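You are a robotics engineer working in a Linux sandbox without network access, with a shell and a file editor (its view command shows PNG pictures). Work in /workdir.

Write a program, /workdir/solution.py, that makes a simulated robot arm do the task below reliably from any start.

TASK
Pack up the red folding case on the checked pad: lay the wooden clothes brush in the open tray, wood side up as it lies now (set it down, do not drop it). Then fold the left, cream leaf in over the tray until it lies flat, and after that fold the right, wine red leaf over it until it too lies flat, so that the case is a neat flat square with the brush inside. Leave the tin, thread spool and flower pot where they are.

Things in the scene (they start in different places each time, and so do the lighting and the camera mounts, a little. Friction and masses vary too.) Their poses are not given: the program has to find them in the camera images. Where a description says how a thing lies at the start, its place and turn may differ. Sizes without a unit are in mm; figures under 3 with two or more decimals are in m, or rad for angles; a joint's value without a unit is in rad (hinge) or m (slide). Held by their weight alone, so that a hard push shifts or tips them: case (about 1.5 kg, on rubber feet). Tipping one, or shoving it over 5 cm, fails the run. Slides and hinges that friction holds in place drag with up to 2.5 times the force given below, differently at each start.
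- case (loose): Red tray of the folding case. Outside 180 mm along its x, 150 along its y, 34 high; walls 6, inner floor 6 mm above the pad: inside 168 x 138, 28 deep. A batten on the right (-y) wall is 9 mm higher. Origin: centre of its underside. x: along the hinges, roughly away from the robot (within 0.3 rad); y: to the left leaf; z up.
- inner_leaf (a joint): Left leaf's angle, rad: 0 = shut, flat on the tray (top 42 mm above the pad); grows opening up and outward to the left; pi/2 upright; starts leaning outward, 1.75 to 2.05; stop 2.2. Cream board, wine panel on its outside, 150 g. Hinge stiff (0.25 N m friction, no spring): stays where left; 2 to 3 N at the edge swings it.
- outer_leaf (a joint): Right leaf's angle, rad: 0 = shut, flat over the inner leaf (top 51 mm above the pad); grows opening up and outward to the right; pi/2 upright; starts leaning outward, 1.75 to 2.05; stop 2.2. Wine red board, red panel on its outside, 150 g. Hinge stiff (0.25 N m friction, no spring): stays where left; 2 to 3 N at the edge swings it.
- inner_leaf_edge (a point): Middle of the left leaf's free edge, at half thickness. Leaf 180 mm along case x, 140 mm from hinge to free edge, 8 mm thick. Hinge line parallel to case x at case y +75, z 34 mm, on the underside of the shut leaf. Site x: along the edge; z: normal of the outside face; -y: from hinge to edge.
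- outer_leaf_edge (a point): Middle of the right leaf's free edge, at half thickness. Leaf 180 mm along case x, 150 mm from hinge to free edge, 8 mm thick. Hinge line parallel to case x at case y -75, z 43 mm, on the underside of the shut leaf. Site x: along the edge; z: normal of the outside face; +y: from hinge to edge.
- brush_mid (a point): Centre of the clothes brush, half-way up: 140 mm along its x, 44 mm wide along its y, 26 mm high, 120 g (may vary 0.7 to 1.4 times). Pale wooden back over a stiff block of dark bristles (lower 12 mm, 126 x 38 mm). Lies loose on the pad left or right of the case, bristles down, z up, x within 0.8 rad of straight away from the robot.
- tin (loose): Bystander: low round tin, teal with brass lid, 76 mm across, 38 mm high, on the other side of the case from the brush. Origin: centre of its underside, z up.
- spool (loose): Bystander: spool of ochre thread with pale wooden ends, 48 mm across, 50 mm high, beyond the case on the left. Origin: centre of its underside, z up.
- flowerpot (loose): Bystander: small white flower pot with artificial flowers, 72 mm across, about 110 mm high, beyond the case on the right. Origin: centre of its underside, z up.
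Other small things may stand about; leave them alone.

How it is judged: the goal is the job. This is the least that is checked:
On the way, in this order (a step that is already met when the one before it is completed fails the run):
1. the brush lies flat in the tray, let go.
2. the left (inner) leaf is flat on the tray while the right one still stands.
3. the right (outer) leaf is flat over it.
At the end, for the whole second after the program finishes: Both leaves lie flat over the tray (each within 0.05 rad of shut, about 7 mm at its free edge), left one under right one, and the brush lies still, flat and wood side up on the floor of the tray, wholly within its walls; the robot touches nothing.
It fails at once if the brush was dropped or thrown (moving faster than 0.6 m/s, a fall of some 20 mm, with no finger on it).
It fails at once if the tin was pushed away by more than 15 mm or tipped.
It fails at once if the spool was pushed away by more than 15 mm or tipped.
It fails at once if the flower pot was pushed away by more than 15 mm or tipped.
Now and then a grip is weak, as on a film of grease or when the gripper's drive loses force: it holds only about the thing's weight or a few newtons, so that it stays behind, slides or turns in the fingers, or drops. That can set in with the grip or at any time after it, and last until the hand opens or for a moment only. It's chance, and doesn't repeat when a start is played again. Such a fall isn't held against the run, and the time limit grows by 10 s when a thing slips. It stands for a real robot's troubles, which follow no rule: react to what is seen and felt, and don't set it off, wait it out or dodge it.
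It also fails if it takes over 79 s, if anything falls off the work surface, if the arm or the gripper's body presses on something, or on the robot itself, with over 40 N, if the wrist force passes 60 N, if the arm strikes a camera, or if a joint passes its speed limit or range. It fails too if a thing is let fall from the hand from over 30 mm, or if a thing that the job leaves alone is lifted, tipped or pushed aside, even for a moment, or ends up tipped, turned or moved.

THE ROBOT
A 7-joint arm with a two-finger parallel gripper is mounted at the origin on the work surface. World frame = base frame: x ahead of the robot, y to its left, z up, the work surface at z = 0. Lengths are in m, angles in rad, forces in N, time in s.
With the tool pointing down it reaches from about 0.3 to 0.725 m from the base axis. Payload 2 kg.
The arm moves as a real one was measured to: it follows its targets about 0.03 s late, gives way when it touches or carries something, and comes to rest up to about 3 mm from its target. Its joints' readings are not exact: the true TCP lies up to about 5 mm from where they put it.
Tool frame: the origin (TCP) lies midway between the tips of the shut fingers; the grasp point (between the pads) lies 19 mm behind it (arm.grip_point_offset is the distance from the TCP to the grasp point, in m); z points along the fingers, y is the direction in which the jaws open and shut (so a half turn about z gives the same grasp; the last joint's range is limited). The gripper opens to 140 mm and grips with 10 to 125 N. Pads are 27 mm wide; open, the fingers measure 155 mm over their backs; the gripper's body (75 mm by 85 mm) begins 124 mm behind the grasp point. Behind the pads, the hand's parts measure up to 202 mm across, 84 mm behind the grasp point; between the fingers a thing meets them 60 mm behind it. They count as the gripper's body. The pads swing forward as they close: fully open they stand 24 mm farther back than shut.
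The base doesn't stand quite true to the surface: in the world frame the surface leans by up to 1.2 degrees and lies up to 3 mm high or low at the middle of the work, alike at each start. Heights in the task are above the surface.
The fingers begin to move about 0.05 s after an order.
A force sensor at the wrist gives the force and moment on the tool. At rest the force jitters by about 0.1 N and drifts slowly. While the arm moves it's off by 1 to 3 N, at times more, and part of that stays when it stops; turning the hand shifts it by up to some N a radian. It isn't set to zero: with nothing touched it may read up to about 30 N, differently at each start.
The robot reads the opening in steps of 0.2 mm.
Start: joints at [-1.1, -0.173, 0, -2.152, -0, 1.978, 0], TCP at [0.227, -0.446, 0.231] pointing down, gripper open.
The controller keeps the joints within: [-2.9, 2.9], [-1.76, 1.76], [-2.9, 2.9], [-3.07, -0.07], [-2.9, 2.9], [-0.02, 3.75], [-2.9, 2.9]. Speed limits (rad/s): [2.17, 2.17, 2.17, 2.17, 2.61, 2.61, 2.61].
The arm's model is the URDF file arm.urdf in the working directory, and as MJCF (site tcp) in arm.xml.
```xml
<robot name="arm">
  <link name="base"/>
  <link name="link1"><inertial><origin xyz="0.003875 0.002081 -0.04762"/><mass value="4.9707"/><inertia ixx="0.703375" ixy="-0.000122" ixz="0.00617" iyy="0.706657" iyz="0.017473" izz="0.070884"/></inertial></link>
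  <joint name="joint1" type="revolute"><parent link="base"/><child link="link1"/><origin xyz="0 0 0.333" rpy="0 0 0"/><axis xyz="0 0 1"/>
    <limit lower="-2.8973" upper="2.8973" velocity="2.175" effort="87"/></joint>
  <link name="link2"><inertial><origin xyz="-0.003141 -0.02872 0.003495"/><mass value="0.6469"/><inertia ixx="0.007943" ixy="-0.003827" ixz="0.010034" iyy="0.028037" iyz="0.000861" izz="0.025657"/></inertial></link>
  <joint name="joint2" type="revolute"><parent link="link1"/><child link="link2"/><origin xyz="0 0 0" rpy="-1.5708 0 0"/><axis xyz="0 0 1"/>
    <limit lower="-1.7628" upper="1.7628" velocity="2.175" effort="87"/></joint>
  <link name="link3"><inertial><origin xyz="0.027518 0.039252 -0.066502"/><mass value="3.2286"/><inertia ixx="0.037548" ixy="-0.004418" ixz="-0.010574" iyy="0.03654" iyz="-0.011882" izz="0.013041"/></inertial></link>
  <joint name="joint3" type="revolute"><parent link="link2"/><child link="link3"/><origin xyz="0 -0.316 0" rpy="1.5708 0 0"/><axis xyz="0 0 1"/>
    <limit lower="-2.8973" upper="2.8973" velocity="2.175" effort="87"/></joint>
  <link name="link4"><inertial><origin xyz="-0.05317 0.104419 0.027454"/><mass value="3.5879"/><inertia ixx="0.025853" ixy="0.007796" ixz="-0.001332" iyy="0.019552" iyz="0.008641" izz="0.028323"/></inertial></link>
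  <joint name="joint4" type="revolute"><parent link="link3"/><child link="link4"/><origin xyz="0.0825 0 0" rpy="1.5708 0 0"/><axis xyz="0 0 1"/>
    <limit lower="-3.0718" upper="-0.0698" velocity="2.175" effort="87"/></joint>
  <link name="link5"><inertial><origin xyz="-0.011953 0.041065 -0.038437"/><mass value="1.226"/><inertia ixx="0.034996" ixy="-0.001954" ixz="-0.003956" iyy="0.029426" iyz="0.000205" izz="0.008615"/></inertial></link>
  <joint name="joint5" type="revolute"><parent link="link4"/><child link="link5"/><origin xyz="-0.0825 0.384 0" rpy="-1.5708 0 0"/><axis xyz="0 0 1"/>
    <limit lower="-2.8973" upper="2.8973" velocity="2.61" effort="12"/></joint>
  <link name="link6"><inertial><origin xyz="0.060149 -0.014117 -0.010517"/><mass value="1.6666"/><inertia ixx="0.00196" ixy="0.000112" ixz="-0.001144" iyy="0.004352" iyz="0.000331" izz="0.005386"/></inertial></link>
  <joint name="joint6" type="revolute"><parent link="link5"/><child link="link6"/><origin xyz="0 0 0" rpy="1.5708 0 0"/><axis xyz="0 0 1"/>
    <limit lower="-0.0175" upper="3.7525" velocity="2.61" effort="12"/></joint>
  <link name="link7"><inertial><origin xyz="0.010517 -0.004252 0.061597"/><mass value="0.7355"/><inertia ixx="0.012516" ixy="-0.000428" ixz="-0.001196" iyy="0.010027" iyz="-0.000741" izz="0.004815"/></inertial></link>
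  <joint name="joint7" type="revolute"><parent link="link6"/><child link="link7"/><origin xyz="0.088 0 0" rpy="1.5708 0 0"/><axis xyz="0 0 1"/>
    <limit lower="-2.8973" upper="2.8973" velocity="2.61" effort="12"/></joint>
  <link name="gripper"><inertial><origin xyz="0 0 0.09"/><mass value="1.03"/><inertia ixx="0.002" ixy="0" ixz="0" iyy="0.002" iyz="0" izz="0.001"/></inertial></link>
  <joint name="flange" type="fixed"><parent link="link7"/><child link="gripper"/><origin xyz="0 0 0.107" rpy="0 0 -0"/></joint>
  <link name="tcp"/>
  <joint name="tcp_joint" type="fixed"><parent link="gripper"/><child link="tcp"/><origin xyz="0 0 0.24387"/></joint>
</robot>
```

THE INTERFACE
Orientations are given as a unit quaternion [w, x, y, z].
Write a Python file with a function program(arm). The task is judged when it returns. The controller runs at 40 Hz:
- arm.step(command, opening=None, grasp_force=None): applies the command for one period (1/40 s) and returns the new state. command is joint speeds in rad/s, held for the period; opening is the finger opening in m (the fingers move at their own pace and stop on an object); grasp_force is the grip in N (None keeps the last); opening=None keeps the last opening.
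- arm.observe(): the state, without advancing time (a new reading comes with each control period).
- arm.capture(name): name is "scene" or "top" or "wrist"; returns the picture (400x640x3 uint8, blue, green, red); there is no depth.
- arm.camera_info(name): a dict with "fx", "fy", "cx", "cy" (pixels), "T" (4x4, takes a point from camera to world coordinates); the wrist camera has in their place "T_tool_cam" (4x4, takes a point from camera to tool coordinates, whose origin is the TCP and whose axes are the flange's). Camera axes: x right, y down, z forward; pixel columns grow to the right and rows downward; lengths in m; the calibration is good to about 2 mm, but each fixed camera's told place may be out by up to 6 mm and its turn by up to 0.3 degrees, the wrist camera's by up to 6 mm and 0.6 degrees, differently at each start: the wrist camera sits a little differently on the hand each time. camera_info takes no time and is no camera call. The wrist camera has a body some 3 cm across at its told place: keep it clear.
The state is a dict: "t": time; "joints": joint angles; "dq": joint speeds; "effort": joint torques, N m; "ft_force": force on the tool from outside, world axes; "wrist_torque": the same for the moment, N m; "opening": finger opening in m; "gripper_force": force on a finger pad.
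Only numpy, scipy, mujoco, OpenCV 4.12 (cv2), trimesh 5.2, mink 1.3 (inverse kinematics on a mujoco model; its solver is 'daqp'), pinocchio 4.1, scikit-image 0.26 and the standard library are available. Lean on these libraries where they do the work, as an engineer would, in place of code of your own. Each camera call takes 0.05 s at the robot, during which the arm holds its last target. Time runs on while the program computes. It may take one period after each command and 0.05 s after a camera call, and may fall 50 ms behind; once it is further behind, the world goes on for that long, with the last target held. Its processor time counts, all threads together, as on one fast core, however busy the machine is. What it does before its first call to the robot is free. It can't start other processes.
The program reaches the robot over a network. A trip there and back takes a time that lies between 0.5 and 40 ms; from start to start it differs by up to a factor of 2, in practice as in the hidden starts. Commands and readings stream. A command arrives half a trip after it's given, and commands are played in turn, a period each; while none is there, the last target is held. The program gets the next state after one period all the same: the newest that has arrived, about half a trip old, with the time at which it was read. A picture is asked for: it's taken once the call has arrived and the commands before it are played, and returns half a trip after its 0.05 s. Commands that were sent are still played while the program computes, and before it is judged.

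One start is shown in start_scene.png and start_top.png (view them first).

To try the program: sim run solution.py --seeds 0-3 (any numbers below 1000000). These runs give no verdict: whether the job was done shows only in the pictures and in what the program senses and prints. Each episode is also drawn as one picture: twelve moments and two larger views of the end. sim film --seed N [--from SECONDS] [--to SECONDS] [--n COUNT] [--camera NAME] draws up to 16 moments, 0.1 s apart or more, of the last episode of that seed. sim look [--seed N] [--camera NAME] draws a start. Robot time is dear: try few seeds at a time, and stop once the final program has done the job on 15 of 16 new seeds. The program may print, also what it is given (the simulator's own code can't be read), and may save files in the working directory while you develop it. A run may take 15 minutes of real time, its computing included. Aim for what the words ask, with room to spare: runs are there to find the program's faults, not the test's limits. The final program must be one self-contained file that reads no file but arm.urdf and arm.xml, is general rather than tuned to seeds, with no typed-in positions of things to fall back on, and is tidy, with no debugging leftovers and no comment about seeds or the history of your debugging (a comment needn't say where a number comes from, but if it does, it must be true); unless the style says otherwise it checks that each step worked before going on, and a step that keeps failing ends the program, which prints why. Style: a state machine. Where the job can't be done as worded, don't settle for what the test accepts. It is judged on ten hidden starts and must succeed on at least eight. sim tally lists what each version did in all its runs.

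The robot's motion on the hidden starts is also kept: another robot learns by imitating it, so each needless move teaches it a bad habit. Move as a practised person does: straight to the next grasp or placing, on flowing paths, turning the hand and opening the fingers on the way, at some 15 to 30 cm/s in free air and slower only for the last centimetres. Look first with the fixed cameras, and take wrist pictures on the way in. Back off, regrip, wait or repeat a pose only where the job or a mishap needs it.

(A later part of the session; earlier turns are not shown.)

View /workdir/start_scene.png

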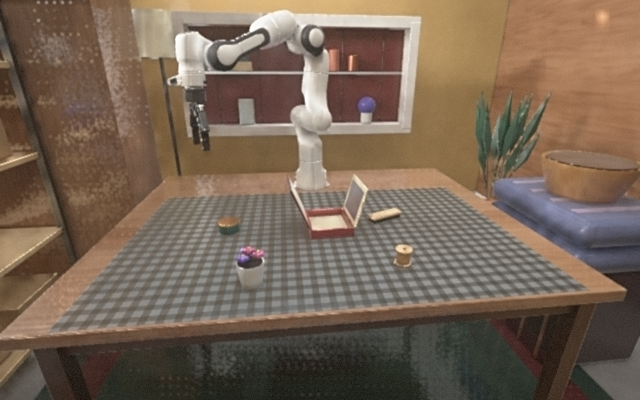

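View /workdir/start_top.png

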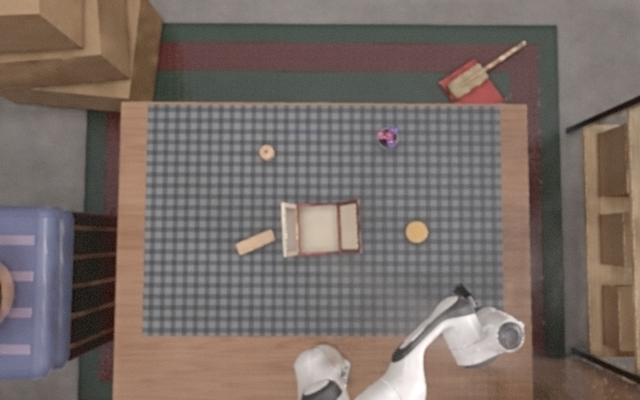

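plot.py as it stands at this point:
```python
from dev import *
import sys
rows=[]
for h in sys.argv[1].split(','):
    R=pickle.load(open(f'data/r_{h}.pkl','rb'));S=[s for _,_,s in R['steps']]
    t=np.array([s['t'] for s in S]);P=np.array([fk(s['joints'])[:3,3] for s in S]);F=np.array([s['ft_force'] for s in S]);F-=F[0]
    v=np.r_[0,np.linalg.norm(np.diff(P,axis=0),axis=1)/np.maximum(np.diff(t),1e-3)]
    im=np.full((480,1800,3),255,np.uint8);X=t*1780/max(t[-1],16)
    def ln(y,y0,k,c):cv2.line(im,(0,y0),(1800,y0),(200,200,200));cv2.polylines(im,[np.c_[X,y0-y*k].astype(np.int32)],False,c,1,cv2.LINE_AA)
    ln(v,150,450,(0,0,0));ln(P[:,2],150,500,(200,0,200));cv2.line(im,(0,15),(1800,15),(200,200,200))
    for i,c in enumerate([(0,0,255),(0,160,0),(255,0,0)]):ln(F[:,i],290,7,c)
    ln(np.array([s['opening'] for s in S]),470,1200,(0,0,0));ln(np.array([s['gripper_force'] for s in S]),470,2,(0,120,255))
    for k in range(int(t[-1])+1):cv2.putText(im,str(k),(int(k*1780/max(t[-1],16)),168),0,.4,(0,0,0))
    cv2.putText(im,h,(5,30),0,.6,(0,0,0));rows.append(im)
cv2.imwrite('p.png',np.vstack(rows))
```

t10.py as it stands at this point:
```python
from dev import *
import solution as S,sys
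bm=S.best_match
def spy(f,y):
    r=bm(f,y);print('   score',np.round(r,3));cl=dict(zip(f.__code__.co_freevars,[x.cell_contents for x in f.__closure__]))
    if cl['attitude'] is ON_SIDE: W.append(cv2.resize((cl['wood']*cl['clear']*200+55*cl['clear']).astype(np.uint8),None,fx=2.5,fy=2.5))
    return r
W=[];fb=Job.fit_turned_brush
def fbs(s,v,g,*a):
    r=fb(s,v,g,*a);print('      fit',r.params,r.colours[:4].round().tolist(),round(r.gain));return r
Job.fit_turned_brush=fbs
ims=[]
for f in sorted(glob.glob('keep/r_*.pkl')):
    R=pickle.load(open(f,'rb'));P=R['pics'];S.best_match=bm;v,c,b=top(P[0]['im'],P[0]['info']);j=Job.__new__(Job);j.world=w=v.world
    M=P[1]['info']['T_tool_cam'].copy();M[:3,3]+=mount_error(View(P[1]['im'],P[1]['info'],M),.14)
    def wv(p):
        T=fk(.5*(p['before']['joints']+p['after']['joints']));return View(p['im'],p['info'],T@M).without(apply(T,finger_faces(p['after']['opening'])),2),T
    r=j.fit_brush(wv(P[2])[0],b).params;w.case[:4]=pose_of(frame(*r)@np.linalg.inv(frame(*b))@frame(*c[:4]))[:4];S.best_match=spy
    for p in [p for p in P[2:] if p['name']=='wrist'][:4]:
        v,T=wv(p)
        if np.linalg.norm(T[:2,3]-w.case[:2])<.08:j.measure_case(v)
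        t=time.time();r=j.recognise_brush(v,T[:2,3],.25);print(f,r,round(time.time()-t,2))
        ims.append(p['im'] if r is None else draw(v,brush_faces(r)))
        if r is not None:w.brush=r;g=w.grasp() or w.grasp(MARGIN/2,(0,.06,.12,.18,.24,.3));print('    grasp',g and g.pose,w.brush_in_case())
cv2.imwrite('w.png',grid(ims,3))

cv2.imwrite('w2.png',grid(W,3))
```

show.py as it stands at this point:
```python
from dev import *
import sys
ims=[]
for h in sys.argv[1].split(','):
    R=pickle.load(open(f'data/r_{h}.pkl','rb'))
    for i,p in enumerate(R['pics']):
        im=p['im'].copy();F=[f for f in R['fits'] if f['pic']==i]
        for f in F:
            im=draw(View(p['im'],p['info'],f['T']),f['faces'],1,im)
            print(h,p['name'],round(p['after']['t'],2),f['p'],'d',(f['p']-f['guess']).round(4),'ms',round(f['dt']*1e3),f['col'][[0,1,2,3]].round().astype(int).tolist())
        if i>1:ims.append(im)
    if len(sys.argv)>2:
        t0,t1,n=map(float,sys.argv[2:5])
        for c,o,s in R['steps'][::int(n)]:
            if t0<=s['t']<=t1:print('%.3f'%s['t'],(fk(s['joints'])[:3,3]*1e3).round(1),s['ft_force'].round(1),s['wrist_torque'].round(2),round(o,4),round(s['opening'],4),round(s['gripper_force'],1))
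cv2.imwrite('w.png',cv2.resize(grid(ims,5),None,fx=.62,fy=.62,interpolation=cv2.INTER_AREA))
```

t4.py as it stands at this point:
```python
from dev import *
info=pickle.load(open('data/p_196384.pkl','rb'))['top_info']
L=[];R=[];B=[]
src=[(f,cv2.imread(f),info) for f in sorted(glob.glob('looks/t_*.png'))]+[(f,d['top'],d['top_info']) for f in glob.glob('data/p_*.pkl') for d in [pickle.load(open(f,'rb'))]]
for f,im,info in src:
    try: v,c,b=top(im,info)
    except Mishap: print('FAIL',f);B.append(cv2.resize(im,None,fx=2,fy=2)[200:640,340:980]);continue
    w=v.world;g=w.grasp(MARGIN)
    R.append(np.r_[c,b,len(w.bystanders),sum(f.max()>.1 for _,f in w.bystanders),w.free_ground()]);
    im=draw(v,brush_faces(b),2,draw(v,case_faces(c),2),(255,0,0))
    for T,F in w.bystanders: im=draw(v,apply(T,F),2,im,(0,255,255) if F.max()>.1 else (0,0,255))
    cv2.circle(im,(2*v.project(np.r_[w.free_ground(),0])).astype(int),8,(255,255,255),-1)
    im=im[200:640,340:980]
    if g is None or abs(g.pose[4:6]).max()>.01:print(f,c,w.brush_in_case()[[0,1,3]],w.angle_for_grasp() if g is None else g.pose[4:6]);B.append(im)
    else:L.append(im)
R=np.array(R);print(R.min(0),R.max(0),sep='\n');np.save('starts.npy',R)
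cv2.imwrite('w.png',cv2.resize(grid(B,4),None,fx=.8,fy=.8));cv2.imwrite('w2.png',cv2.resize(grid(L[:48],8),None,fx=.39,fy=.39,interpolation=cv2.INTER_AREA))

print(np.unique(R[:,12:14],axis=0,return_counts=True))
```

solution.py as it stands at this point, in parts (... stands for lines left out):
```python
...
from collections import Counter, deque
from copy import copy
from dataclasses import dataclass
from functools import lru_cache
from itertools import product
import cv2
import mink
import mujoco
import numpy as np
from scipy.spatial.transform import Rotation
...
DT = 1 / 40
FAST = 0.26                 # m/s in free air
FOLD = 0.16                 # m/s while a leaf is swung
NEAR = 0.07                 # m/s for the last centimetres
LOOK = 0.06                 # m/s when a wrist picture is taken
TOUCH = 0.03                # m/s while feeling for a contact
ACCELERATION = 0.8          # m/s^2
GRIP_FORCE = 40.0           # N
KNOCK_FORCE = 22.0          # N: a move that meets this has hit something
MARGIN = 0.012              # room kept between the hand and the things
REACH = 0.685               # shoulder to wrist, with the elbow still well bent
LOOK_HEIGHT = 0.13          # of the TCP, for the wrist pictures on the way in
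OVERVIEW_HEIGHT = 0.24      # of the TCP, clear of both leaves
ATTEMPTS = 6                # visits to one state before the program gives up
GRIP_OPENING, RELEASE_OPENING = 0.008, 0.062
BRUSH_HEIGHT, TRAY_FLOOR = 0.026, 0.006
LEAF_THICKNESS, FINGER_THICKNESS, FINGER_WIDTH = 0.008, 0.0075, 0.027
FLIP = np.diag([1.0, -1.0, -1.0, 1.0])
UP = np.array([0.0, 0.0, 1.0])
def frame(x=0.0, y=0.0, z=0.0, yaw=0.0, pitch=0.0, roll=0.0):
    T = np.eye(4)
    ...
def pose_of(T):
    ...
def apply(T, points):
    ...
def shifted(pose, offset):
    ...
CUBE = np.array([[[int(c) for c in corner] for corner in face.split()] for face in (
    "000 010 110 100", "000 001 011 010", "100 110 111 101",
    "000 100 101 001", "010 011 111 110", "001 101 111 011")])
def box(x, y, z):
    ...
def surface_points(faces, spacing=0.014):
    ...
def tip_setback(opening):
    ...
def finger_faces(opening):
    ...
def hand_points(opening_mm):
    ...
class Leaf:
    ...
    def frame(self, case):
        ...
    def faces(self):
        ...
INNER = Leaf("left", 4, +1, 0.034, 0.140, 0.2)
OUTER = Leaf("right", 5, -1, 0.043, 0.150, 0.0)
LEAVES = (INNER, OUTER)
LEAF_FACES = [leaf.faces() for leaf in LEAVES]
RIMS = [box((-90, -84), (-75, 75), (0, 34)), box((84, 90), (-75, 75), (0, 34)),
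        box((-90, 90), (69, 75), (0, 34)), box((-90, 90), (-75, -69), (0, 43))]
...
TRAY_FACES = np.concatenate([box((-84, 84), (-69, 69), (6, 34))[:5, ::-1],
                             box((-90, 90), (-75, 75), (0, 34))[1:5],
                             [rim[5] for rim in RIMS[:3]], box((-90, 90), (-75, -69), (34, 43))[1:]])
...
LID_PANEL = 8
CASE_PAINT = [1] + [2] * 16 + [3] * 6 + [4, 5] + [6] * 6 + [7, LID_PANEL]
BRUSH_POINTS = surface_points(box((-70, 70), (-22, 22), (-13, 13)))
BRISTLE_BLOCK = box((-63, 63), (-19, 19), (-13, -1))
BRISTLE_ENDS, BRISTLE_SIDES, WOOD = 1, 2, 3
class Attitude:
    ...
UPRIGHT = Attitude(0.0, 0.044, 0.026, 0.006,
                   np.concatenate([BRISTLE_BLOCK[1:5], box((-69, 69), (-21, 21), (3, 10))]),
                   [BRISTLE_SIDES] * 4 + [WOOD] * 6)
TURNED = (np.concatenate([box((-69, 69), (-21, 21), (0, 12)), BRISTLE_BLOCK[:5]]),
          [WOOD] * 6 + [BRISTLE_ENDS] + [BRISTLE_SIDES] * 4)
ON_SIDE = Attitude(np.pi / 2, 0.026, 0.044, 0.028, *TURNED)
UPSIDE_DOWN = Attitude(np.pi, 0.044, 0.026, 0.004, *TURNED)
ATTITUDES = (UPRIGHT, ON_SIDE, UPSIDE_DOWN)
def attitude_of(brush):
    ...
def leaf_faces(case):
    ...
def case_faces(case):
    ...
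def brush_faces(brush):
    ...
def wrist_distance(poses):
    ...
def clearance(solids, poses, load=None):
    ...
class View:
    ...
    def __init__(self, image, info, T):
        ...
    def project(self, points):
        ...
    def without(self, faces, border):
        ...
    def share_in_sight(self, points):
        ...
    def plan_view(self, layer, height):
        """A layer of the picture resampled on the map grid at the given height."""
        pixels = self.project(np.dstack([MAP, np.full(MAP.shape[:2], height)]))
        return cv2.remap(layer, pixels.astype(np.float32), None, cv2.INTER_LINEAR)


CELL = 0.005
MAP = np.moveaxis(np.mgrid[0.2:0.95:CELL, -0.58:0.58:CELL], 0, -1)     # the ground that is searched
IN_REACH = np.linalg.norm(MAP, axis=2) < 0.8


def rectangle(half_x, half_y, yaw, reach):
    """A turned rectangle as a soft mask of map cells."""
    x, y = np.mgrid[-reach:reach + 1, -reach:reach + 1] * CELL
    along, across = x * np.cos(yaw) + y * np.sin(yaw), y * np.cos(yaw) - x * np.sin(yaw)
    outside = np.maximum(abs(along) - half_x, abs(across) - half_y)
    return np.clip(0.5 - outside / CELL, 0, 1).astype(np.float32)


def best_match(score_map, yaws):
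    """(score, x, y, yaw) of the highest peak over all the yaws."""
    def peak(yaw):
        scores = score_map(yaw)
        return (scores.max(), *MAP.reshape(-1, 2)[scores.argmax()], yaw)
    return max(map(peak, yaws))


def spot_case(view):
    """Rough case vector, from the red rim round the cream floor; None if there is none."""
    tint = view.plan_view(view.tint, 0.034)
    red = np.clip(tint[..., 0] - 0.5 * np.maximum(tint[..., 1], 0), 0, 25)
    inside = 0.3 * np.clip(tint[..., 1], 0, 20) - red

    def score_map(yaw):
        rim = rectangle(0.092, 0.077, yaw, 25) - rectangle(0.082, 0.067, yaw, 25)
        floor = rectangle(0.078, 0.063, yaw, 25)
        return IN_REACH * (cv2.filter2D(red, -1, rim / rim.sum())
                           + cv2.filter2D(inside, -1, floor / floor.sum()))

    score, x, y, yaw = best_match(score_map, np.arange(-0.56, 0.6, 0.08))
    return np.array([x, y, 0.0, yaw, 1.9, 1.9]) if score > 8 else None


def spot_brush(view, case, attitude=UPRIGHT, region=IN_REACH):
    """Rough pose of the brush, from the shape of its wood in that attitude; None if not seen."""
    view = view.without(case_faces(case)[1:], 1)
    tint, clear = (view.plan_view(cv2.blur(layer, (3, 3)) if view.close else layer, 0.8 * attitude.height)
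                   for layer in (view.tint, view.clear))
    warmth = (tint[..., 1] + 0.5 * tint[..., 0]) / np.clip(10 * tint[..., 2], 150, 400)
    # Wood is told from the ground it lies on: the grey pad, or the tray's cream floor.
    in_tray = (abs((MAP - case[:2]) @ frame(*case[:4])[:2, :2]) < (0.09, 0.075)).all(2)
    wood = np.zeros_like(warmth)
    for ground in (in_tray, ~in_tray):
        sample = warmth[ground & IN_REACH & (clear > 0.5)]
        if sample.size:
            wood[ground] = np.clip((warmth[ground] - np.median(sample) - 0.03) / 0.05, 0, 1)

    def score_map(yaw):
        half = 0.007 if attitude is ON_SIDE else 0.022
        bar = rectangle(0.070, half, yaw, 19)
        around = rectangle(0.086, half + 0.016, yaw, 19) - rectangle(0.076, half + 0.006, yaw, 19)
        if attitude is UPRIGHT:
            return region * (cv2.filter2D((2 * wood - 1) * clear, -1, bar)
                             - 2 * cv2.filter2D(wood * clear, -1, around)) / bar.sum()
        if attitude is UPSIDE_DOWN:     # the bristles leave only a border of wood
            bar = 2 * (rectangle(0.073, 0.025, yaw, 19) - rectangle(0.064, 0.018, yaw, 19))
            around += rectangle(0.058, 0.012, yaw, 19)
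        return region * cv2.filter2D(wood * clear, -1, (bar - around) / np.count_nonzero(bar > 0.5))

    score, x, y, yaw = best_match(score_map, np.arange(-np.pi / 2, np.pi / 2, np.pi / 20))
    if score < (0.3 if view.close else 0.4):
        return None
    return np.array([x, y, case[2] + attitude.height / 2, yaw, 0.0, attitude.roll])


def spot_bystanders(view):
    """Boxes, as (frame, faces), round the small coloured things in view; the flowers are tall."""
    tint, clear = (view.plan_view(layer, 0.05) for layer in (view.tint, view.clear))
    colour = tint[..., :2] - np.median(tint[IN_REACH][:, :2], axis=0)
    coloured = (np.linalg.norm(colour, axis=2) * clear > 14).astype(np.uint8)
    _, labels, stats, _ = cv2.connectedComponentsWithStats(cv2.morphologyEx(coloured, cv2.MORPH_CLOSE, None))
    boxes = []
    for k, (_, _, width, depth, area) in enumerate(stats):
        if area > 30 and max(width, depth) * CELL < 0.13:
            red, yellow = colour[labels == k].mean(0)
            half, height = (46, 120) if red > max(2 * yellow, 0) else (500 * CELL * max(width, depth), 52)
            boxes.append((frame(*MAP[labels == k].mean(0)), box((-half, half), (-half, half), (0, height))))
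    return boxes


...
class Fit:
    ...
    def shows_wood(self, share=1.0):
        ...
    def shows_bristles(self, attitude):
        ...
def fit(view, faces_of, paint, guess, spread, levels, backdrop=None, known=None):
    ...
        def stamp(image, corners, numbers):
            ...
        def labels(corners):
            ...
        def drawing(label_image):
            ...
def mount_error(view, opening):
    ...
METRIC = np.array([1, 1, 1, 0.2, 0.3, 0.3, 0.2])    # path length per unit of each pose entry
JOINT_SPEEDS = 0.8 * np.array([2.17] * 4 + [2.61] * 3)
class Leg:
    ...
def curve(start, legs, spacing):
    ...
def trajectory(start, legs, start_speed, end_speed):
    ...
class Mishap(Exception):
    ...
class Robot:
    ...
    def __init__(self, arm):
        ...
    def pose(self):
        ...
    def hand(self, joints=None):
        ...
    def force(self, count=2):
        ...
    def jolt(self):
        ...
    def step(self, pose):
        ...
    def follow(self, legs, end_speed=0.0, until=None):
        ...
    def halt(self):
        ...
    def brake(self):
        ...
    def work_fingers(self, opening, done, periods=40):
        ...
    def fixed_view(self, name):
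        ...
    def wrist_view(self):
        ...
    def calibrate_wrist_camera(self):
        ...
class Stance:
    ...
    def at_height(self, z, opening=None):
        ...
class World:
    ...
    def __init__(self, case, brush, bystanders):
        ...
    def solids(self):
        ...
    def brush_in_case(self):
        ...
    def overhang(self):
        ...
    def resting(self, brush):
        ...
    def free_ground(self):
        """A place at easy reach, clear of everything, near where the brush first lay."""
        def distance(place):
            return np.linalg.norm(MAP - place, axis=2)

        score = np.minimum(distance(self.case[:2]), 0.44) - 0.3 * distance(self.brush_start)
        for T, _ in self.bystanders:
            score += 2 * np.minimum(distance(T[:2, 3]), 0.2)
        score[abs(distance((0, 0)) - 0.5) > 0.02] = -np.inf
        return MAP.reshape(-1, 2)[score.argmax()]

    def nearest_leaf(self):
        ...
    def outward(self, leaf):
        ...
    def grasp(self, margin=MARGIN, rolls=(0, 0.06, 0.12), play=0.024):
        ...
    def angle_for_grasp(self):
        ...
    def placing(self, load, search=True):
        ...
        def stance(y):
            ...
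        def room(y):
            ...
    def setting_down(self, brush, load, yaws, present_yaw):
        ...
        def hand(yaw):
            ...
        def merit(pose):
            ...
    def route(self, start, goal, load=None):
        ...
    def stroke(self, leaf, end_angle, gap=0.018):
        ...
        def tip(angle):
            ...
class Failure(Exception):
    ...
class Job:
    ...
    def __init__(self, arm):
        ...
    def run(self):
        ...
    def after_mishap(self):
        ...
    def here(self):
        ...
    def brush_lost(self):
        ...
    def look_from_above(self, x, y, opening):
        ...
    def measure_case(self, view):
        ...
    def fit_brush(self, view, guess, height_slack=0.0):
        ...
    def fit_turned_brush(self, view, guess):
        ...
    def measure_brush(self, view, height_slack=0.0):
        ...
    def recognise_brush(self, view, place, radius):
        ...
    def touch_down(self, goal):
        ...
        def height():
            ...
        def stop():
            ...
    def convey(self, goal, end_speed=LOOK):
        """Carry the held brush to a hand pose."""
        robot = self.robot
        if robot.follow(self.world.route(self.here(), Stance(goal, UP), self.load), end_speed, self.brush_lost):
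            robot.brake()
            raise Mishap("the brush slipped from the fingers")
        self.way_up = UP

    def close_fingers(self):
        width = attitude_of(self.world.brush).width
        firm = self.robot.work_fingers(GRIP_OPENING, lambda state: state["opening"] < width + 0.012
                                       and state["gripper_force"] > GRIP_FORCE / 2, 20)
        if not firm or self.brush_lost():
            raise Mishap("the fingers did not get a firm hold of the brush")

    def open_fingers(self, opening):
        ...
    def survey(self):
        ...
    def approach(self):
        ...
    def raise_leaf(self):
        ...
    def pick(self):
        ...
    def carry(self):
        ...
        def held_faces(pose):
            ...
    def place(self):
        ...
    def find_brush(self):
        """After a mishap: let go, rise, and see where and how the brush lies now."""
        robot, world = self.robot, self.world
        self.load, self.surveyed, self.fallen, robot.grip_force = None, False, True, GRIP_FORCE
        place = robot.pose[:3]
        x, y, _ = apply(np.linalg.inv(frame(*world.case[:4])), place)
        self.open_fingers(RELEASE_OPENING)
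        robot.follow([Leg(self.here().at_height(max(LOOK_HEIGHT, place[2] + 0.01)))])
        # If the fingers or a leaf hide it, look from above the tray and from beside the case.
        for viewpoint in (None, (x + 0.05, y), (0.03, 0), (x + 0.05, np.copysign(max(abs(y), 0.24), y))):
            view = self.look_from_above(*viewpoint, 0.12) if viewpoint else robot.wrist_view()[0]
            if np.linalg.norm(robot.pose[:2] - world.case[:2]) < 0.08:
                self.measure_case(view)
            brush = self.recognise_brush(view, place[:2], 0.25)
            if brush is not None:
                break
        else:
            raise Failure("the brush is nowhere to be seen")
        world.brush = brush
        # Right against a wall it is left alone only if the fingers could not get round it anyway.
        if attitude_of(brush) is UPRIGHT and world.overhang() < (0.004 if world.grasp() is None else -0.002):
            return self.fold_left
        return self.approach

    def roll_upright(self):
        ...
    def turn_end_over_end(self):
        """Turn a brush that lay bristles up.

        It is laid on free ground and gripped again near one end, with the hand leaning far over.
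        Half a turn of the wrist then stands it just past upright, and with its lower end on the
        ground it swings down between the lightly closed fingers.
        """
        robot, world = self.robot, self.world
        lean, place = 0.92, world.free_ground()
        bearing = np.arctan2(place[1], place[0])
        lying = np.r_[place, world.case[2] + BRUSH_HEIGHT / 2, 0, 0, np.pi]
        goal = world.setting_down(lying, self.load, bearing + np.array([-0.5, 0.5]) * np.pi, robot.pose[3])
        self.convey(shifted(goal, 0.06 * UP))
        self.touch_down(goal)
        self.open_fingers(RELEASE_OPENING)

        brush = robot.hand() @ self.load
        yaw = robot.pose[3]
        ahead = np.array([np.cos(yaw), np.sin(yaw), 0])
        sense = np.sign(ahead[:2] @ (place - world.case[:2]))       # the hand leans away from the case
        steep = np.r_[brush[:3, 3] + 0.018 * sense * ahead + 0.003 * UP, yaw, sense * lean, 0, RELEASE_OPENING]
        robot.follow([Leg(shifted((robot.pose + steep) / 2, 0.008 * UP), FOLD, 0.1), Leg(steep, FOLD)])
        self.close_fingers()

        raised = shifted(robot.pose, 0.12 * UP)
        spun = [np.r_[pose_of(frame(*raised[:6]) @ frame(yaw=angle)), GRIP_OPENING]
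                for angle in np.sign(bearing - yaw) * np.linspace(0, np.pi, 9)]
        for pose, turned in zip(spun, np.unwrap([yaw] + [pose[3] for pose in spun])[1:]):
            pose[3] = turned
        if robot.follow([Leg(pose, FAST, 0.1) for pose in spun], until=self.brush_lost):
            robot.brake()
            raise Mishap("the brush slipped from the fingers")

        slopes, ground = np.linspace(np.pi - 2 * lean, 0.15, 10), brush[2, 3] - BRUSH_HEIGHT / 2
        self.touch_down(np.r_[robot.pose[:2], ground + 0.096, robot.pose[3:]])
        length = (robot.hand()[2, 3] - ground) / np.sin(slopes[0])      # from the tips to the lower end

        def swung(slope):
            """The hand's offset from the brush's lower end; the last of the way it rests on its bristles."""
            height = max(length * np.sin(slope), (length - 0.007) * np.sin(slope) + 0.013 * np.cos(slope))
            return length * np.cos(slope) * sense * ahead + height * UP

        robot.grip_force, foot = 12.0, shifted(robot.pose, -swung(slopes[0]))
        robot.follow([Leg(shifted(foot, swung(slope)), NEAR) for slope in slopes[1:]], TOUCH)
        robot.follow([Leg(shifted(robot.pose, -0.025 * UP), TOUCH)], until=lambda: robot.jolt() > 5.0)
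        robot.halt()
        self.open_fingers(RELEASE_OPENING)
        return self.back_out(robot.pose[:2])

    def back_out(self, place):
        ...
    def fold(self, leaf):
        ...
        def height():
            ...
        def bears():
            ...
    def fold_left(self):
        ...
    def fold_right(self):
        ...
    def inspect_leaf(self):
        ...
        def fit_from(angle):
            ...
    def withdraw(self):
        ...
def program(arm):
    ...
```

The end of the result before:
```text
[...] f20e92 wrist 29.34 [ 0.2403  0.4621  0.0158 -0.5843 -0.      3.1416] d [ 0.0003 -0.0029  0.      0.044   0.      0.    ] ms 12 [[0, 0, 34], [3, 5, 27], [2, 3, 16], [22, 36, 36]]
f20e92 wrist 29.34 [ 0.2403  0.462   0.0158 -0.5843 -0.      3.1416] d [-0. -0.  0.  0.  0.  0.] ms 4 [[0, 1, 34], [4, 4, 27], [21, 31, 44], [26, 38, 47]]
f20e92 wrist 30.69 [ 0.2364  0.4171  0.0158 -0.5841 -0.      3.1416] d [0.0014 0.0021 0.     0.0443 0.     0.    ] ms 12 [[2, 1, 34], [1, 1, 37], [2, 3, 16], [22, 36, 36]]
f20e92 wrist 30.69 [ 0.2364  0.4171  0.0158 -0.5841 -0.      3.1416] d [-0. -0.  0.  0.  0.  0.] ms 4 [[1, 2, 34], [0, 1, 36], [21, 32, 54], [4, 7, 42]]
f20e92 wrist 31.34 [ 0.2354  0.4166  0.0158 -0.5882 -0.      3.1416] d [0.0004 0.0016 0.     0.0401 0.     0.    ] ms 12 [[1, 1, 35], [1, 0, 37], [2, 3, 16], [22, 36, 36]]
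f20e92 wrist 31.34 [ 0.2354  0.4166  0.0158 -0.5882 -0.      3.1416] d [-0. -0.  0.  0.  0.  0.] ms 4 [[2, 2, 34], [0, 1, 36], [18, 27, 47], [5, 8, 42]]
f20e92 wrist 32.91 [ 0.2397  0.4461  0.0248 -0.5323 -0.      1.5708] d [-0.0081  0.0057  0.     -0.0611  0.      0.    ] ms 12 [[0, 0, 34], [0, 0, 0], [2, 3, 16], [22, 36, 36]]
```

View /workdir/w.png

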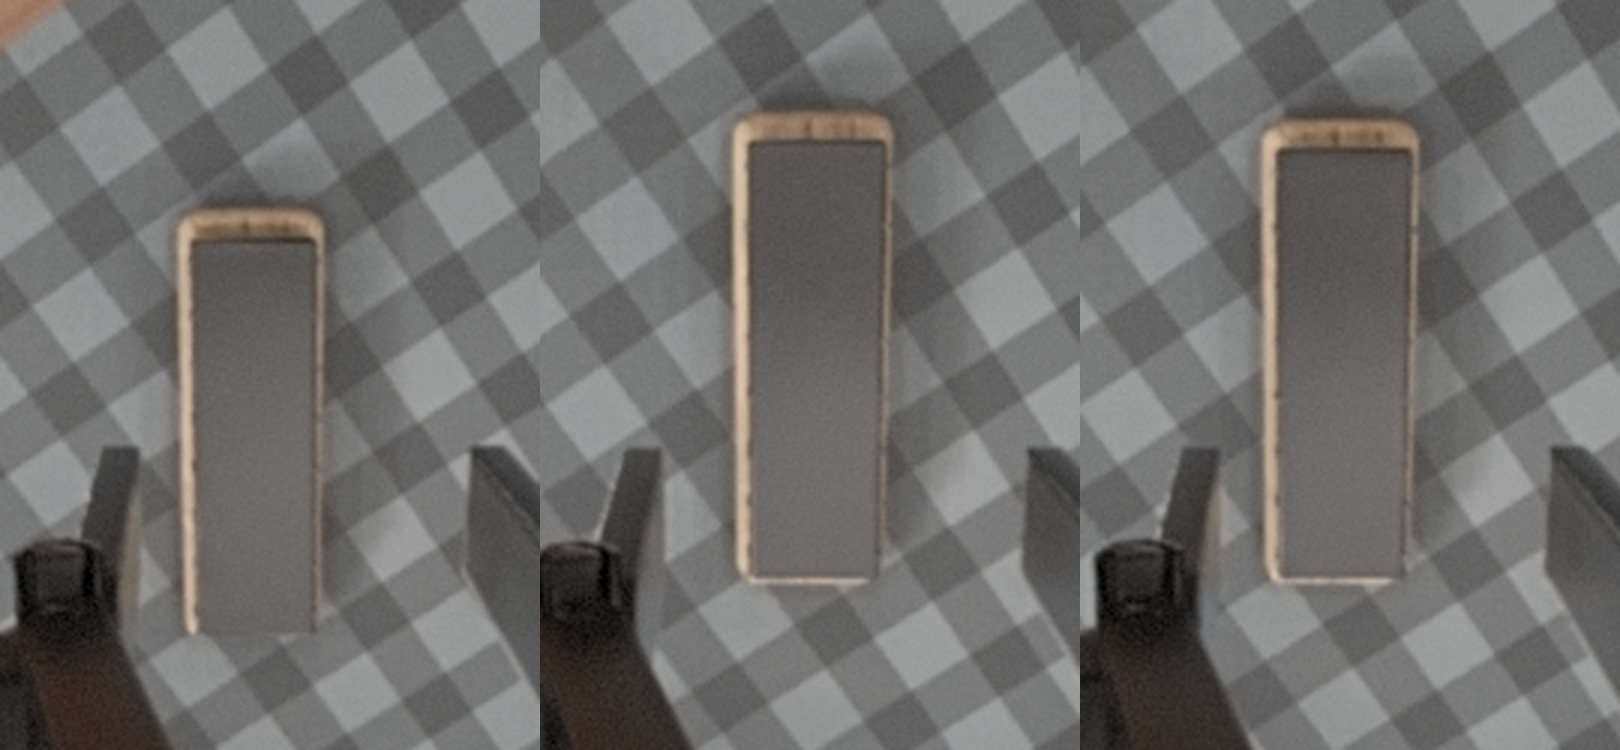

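```bash
cd /workdir; python - <<'E'
s=open('solution.py').read()
def rep(a,b):
    global s
    assert s.count(a)==1,(s.count(a),a); s=s.replace(a,b)
def between(a,b,new):
    global s
    i=s.index(a);j=s.index(b,i) if b else len(s);s=s[:i]+new+s[j:]
rep("0.2:0.95:CELL, -0.58:0.58:CELL","0.1:0.95:CELL, -0.62:0.62:CELL")
between("def best_match(","def spot_case",'''def best_match(layers, score_of, yaws, region):
    """(score, x, y, yaw) of the highest score_of(yaw, *layers) within a region of the map."""
    left, top, width, height = cv2.boundingRect(cv2.dilate(region.astype(np.uint8), np.ones((41, 41))))
    places, region, *layers = (a[top:top + height, left:left + width] for a in (MAP, region, *layers))

    def peak(yaw):
        scores = score_of(yaw, *layers) * region
        return (scores.max(), *places.reshape(-1, 2)[scores.argmax()], yaw)

    return max(map(peak, yaws))


''')
between("    def score_map(yaw):\n        rim","    return np.array([x, y, 0.0, yaw, 1.9",'''    def score_of(yaw, red, inside):
        rim = rectangle(0.092, 0.077, yaw, 25) - rectangle(0.082, 0.067, yaw, 25)
        floor = rectangle(0.078, 0.063, yaw, 25)
        return cv2.filter2D(red, -1, rim / rim.sum()) + cv2.filter2D(inside, -1, floor / floor.sum())

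    score, x, y, yaw = best_match((red, inside), score_of, np.arange(-0.56, 0.6, 0.08), IN_REACH)
''')
between("    def score_map(yaw):\n        half","    if score < (0.3",'''    def score_of(yaw, wood, clear):
        half = 0.007 if attitude is ON_SIDE else 0.022
        bar = rectangle(0.070, half, yaw, 19)
        around = rectangle(0.086, half + 0.016, yaw, 19) - rectangle(0.076, half + 0.006, yaw, 19)
        if attitude is UPRIGHT:
            return (cv2.filter2D(wood, -1, 2 * bar - 2 * around) - cv2.filter2D(clear, -1, bar)) / bar.sum()
        if attitude is UPSIDE_DOWN:     # the bristles leave only a border of wood
            bar = 2 * (rectangle(0.073, 0.025, yaw, 19) - rectangle(0.062, 0.017, yaw, 19))
            around = 0.5 * around + rectangle(0.056, 0.011, yaw, 19)
        return cv2.filter2D(wood, -1, (bar - around) / np.count_nonzero(bar > 0.5))

    yaws = np.linspace(-np.pi / 2, np.pi / 2, 20 if attitude is UPRIGHT else 36, endpoint=False)
    score, x, y, yaw = best_match((wood * clear, clear), score_of, yaws, region)
''')
rep('''and state["gripper_force"] > GRIP_FORCE / 2, 20)''','''and state["gripper_force"] > force / 2, 20)''')
rep('''    def close_fingers(self):
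        width = attitude_of(self.world.brush).width
''','''    def close_fingers(self, force=GRIP_FORCE):
        width, self.robot.grip_force = attitude_of(self.world.brush).width, force
''')
rep('''Leg(steep, FOLD)])
        self.close_fingers()
''','''Leg(steep, FOLD)])
        self.close_fingers(force=16.0)
''')
rep("robot.grip_force, foot = 12.0, shifted(robot.pose, -swung(slopes[0]))","foot = shifted(robot.pose, -swung(slopes[0]))")
rep("self.load, self.surveyed, self.fallen, robot.grip_force = None, False, True, GRIP_FORCE","self.load, self.surveyed, self.fallen = None, False, True")
rep("raised = shifted(robot.pose, 0.12 * UP)","raised = shifted(robot.pose, 0.12 * UP - 0.06 * sense * ahead)")
rep("        if robot.follow([Leg(pose, FAST, 0.1) for pose in spun], until=self.brush_lost):","        legs = [Leg(shifted(robot.pose, 0.03 * UP))] + [Leg(pose, FAST, 0.1) for pose in spun]\n        if robot.follow(legs, until=self.brush_lost):")
open('solution.py','w').write(s)
s=open('t10.py').read()
a=s.index("def spy");b=s.index("ims=[]")
s=s[:a]+"def spy(*a):\n    r=bm(*a);print(round(float(r[0]),2),end=' ');return r\n"+s[b:]
s=s.replace("\ncv2.imwrite('w2.png',grid(W,3))\n","").replace("if p['name']=='wrist'][:4]","if p['name']=='wrist'][1:7]").replace("grid(ims,3)","cv2.resize(grid(ims,5),None,fx=.62,fy=.62,interpolation=cv2.INTER_AREA)")
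s=s[:s.index("        if r is not None:w.brush")]+s[s.index("cv2.imwrite"):]
open('t10.py','w').write(s)
E
OMP_NUM_THREADS=1 python t10.py; cp w.png w3.png;  OMP_NUM_THREADS=1 python t4.py | tail -8
```

View /workdir/w3.png

```text
0.32 0.49 0.49 keep/r_06fe86.pkl None 0.21
0.0 0.05 0.03 keep/r_06fe86.pkl None 0.14
0.0 0.04 0.04 keep/r_06fe86.pkl None 0.14
0.0 0.04 0.03 keep/r_06fe86.pkl None 0.14
0.0 0.05 0.05 keep/r_06fe86.pkl None 0.14
0.0 0.05 0.05 keep/r_06fe86.pkl None 0.13
0.0 0.04 0.06 keep/r_ce3080.pkl None 0.15
0.0 0.52 0.78 keep/r_ce3080.pkl [ 0.3206 -0.4149  0.013   0.7755 -0.      3.1416] 0.2
0.0 0.46 0.62 keep/r_ce3080.pkl [ 0.3209 -0.4145  0.013   0.7769 -0.      3.1416] 0.17
0.42 0.36 0.32 keep/r_ce3080.pkl None 0.19
0.97 0.39 0.62 keep/r_ce3080.pkl [ 0.3267 -0.4115  0.013   0.8038 -0.      0.    ] 0.21
0.97 0.39 0.58 keep/r_ce3080.pkl [ 0.3268 -0.4109  0.013   0.8042 -0.      0.    ] 0.19
0.0 0.73 0.6 keep/r_f20e92.pkl [ 0.1061  0.2601  0.022  -1.5371 -0.      1.5708] 0.17
0.0 0.89 0.58 keep/r_f20e92.pkl [ 0.1074  0.277   0.022  -1.5387 -0.      1.5708] 0.18
0.0 0.89 0.57 keep/r_f20e92.pkl [ 0.1069  0.2785  0.022  -1.5413 -0.      1.5708] 0.17
0.0 0.82 0.76 keep/r_f20e92.pkl [ 0.1082  0.5995  0.022  -1.6027 -0.      1.5708] 0.16
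0.0 0.89 0.57 keep/r_f20e92.pkl [ 0.1075  0.2768  0.022  -1.5401 -0.      1.5708] 0.18
0.0 0.89 0.57 keep/r_f20e92.pkl [ 0.107   0.2718  0.022  -1.5394 -0.      1.5708] 0.18
0.05 0.48 0.35 keep/r_fc7613.pkl [ 0.6316  0.0189  0.028  -0.3599 -0.      1.5708] 0.2
0.0 0.56 0.66 keep/r_fda9e1.pkl [ 0.5026 -0.2929  0.013  -0.2906 -0.      3.1416] 0.2
0.0 0.2 0.19 keep/r_fda9e1.pkl None 0.15
data/p_3a421a.pkl [ 0.6367 -0.0938  0.     -0.1432  1.7631  1.8745] [-0.0517 -0.1748  0.7465] [-0.24  0.  ]
[ 0.4302 -0.1585  0.     -0.3219  1.7151  1.7512  0.0887 -0.4526  0.013  -1.6354  0.      0.      2.      0.      0.1    -0.475 ]
[0.7097 0.1514 0.     0.3098 2.2407 2.0905 0.6443 0.5007 0.013  1.1933 0.     0.     6.     1.     0.435  0.48  ]
(array([[2., 0.],
       [3., 1.],
       [4., 1.],
       [5., 1.],
       [6., 1.]]), array([  1,  34, 127,  86,   4]))
```

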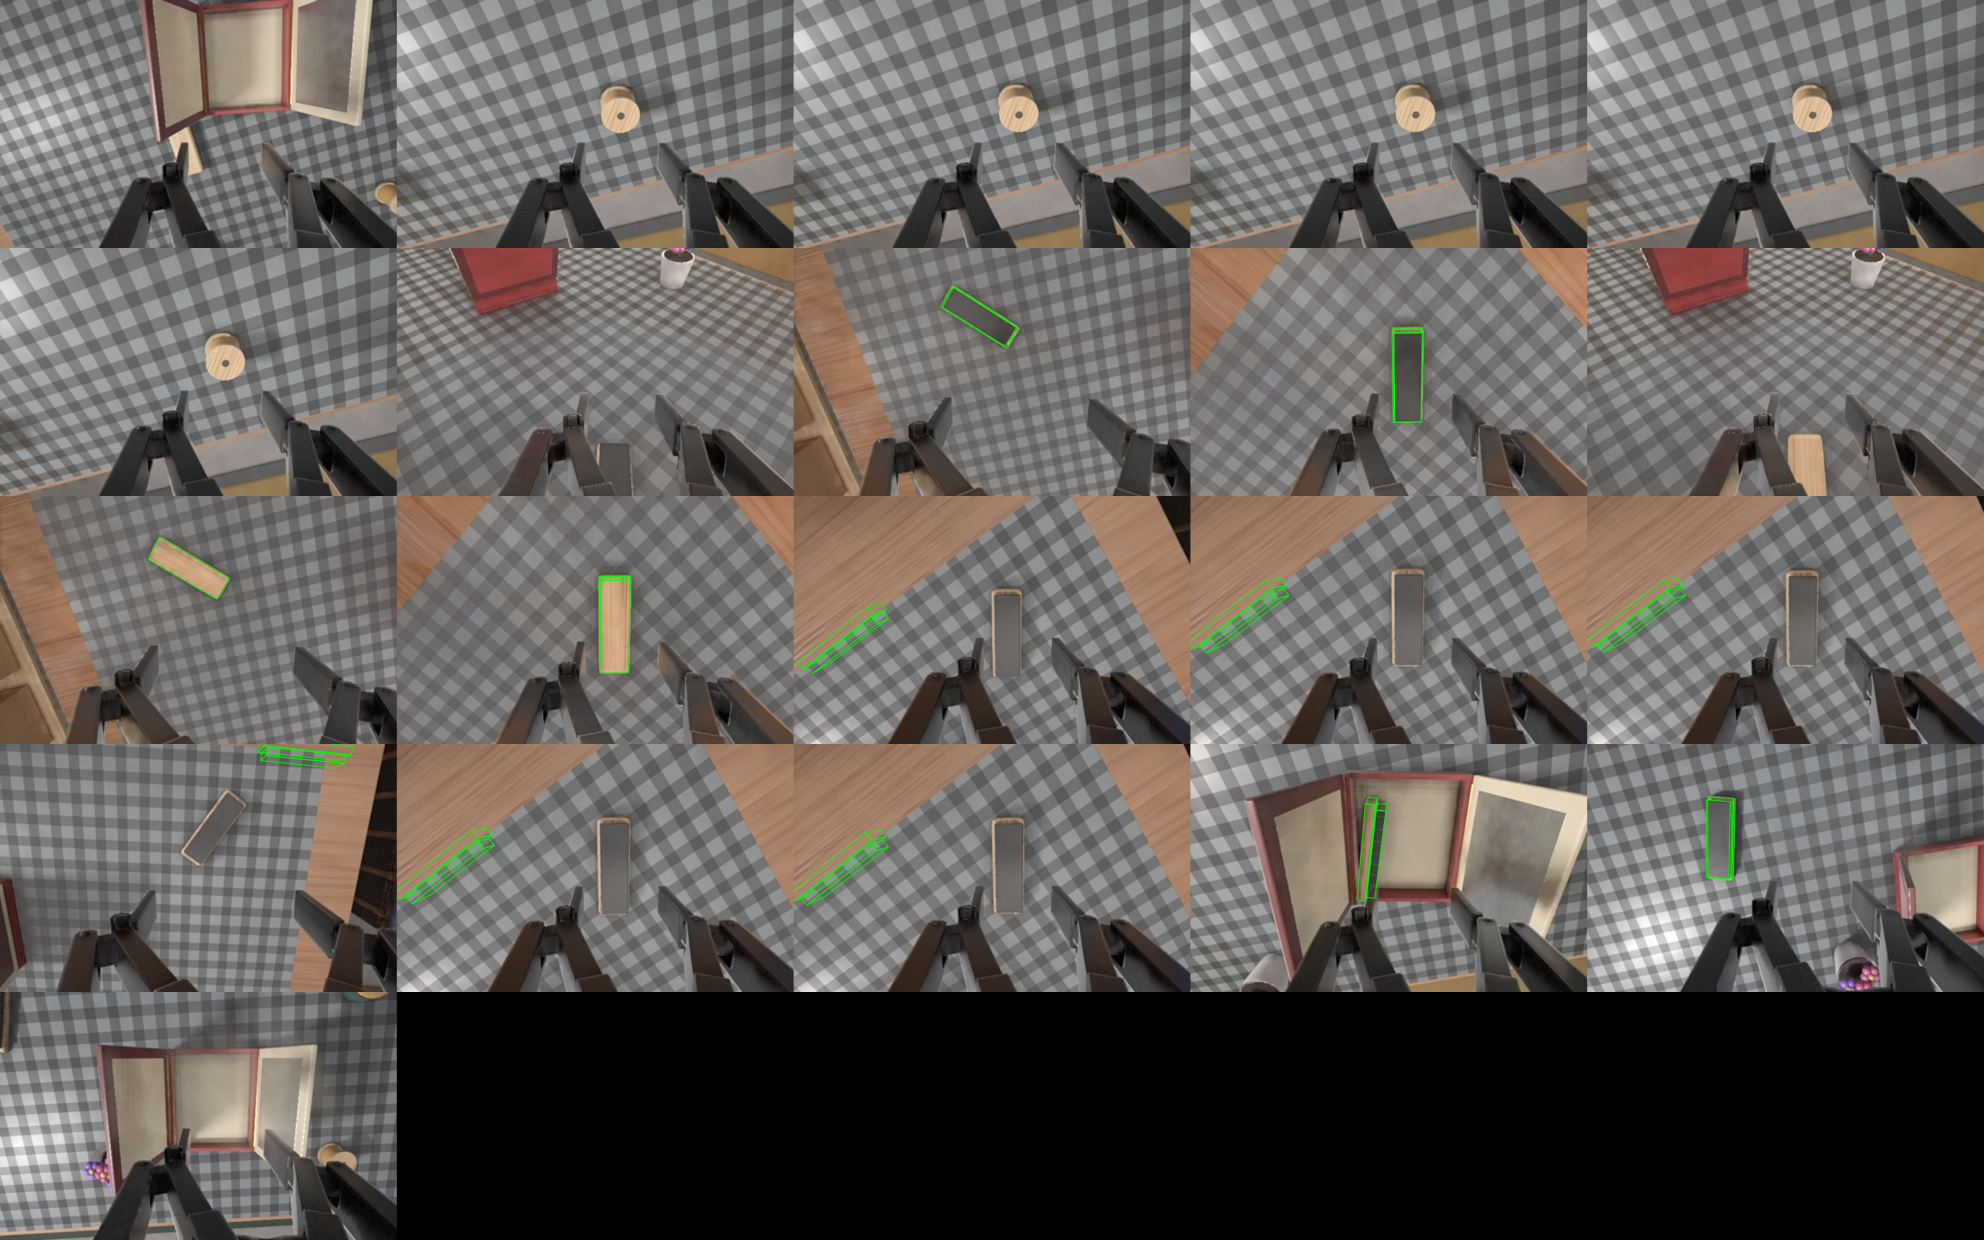

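```bash
cd /workdir; python - <<'E'
s=open('solution.py').read()
def rep(a,b):
    global s
    assert s.count(a)==1,(s.count(a),a); s=s.replace(a,b)
def between(a,b,new):
    global s
    i=s.index(a);j=s.index(b,i) if b else len(s);s=s[:i]+new+s[j:]
between("MAP = np.moveaxis","\n\n\ndef rectangle",'''MAP = np.moveaxis(np.mgrid[0.1:0.95:CELL, -0.64:0.64:CELL], 0, -1)     # a grid on the work surface
# Things are sought where the arm can get at them, and a template's width from the map's edge.
IN_REACH = (np.linalg.norm(MAP, axis=2) < 0.8) & (MAP[..., 0] > 0.21) & (abs(MAP[..., 1]) < 0.53)''')
rep("if area > 30 and max(width, depth) * CELL < 0.13:","if area > 30 and max(width, depth) * CELL < 0.13 and MAP[labels == k][:, 0].min() > 0.2:")
rep("        score[abs(distance((0, 0)) - 0.5) > 0.02] = -np.inf\n","        score[(abs(distance((0, 0)) - 0.5) > 0.02) | (MAP[..., 0] < 0.28)] = -np.inf\n")
open('solution.py','w').write(s)
E
OMP_NUM_THREADS=1 python t10.py | cut -c1-110;  OMP_NUM_THREADS=1 python t4.py | tail -18
cat solution.py rec_tail.py pretend_tail.py > runf.py; sim run runf.py --seeds 3 | tee last.txt; H=$(grep " rec " last.txt | awk '{print $2}'); python show.py $H >show.txt; python plot.py $H
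```

View /workdir/p.png

```text
0.32 0.49 0.49 keep/r_06fe86.pkl None 0.21
0.0 0.05 0.03 keep/r_06fe86.pkl None 0.14
0.0 0.04 0.04 keep/r_06fe86.pkl None 0.13
0.0 0.04 0.03 keep/r_06fe86.pkl None 0.14
0.0 0.05 0.05 keep/r_06fe86.pkl None 0.14
0.0 0.05 0.05 keep/r_06fe86.pkl None 0.14
0.0 0.04 0.06 keep/r_ce3080.pkl None 0.15
0.0 0.53 0.79 keep/r_ce3080.pkl [ 0.3206 -0.4149  0.013   0.7755 -0.      3.1416] 0.19
0.0 0.46 0.62 keep/r_ce3080.pkl [ 0.3209 -0.4145  0.013   0.7769 -0.      3.1416] 0.17
0.42 0.36 0.32 keep/r_ce3080.pkl None 0.2
0.97 0.39 0.62 keep/r_ce3080.pkl [ 0.3267 -0.4115  0.013   0.8038 -0.      0.    ] 0.21
0.97 0.39 0.58 keep/r_ce3080.pkl [ 0.3268 -0.4109  0.013   0.8042 -0.      0.    ] 0.19
0.0 0.36 0.59 keep/r_f20e92.pkl [ 0.2401  0.4621  0.013  -0.5848 -0.      3.1416] 0.16
0.0 0.36 0.57 keep/r_f20e92.pkl [ 0.2391  0.4632  0.013  -0.5695 -0.      3.1416] 0.17
0.0 0.34 0.56 keep/r_f20e92.pkl [ 0.2394  0.4624  0.013  -0.5742 -0.      3.1416] 0.17
0.0 0.43 0.74 keep/r_f20e92.pkl [ 0.2403  0.462   0.013  -0.5872 -0.      3.1416] 0.18
0.0 0.36 0.56 keep/r_f20e92.pkl [ 0.2394  0.4631  0.013  -0.5823 -0.      3.1416] 0.16
0.0 0.35 0.55 keep/r_f20e92.pkl [ 0.2392  0.4625  0.013  -0.5927 -0.      3.1416] 0.17
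0.05 0.48 0.35 keep/r_fc7613.pkl [ 0.6316  0.0189  0.028  -0.3599 -0.      1.5708] 0.19
0.0 0.56 0.66 keep/r_fda9e1.pkl [ 0.5026 -0.2929  0.013  -0.2906 -0.      3.1416] 0.19
0.0 0.2 0.19 keep/r_fda9e1.pkl None 0.14
looks/t_138.png [0.5171 0.0346 0.     0.2736 1.9689 1.933 ] [-0.0473  0.2125 -0.2503] [-0.12  0.  ]
looks/t_174.png [ 0.5493  0.1027  0.     -0.0367  1.7721  1.916 ] [-0.0327  0.1785  0.0876] [ 0.24 -0.06]
looks/t_210.png [ 0.5065 -0.0272  0.      0.081   1.7323  1.942 ] [ 0.0644 -0.2049  0.0129] [0.   0.06]
looks/t_213.png [ 0.5359  0.1414  0.     -0.1037  1.8238  2.0346] [ 0.0228  0.1828 -0.9193] [-0.12  0.  ]
looks/t_214.png [0.6286 0.0591 0.     0.2145 1.9002 1.9694] [0.0211 0.1601 0.2729] 1.5901766074423798
looks/t_240.png [ 0.5789  0.0317  0.     -0.0475  1.8755  1.7842] [ 0.0445  0.1867 -0.5672] [-0.24  0.  ]
looks/t_260.png [ 0.6468  0.0668  0.     -0.23    1.8799  1.7887] [-0.0973  0.1531 -0.2692] [-0.36 -0.  ]
looks/t_263.png [0.655  0.0499 0.     0.0744 1.8179 1.8424] [-0.1126  0.1596 -0.3982] [-0.12  0.  ]
looks/t_284.png [0.6078 0.0277 0.     0.2503 1.8295 1.9487] [ 0.0315  0.187  -0.4609] [-0.24  0.  ]
data/p_588a23.pkl [ 0.5319 -0.0549  0.     -0.2824  1.7913  2.0338] [ 0.0187 -0.205   0.3903] [-0.48  0.  ]
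data/p_3a421a.pkl [ 0.6367 -0.0938  0.     -0.1432  1.7631  1.8745] [-0.0517 -0.1748  0.7465] [-0.24  0.  ]
[ 0.4302 -0.1585  0.     -0.3219  1.7151  1.7512  0.3269 -0.4526  0.013  -1.2626  0.      0.      2.      0.      0.28   -0.435 ]
[0.7097 0.1514 0.     0.3098 2.0385 2.0905 0.6443 0.444  0.013  1.1933 0.     0.     5.     1.     0.435  0.435 ]
(array([[2., 0.],
       [3., 1.],
       [4., 1.],
       [5., 1.]]), array([  1,  96, 151,   4]))
seed 3: ran (57.78 s, 1.12 s of it while the program computed)
  peaks (forces smoothed over 0.04 s; joint_speed as a share of its limit): {'wrist_N': 15.8, 'joint_speed': 0.57}
  printed:
      0.0 approach tilt [0. 0.] z 2.7
      5.4 turn_end_over_end [1.78 1.89]
      22.3 find_brush in case [-0.138  0.421  0.013 -0.653  0.     3.142]
      22.8 approach tilt [0. 0.] z 2.7
      24.9 turn_end_over_end [1.78 1.89]
      41.1 find_brush in case [-0.128  0.419  0.013 -0.733  0.     0.   ]
      41.6 approach tilt [0. 0.] z 2.7
      43.8 carry load [-0.002  0.     0.007  0.     0.     0.   ]
      46.6 place in case [-0.    -0.001  0.019  0.002  0.     0.   ] overhang -0.014 touch -0.8
      47.9 fold_left seat 0.5 pitch 0.00
      51.5 fold_right seat 0.6 pitch 0.00
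    The brush is packed and the case is shut.
    rec f20e92
seed 3 drawn, picture: /workdir/pics/film_31_3.png
1 run
```

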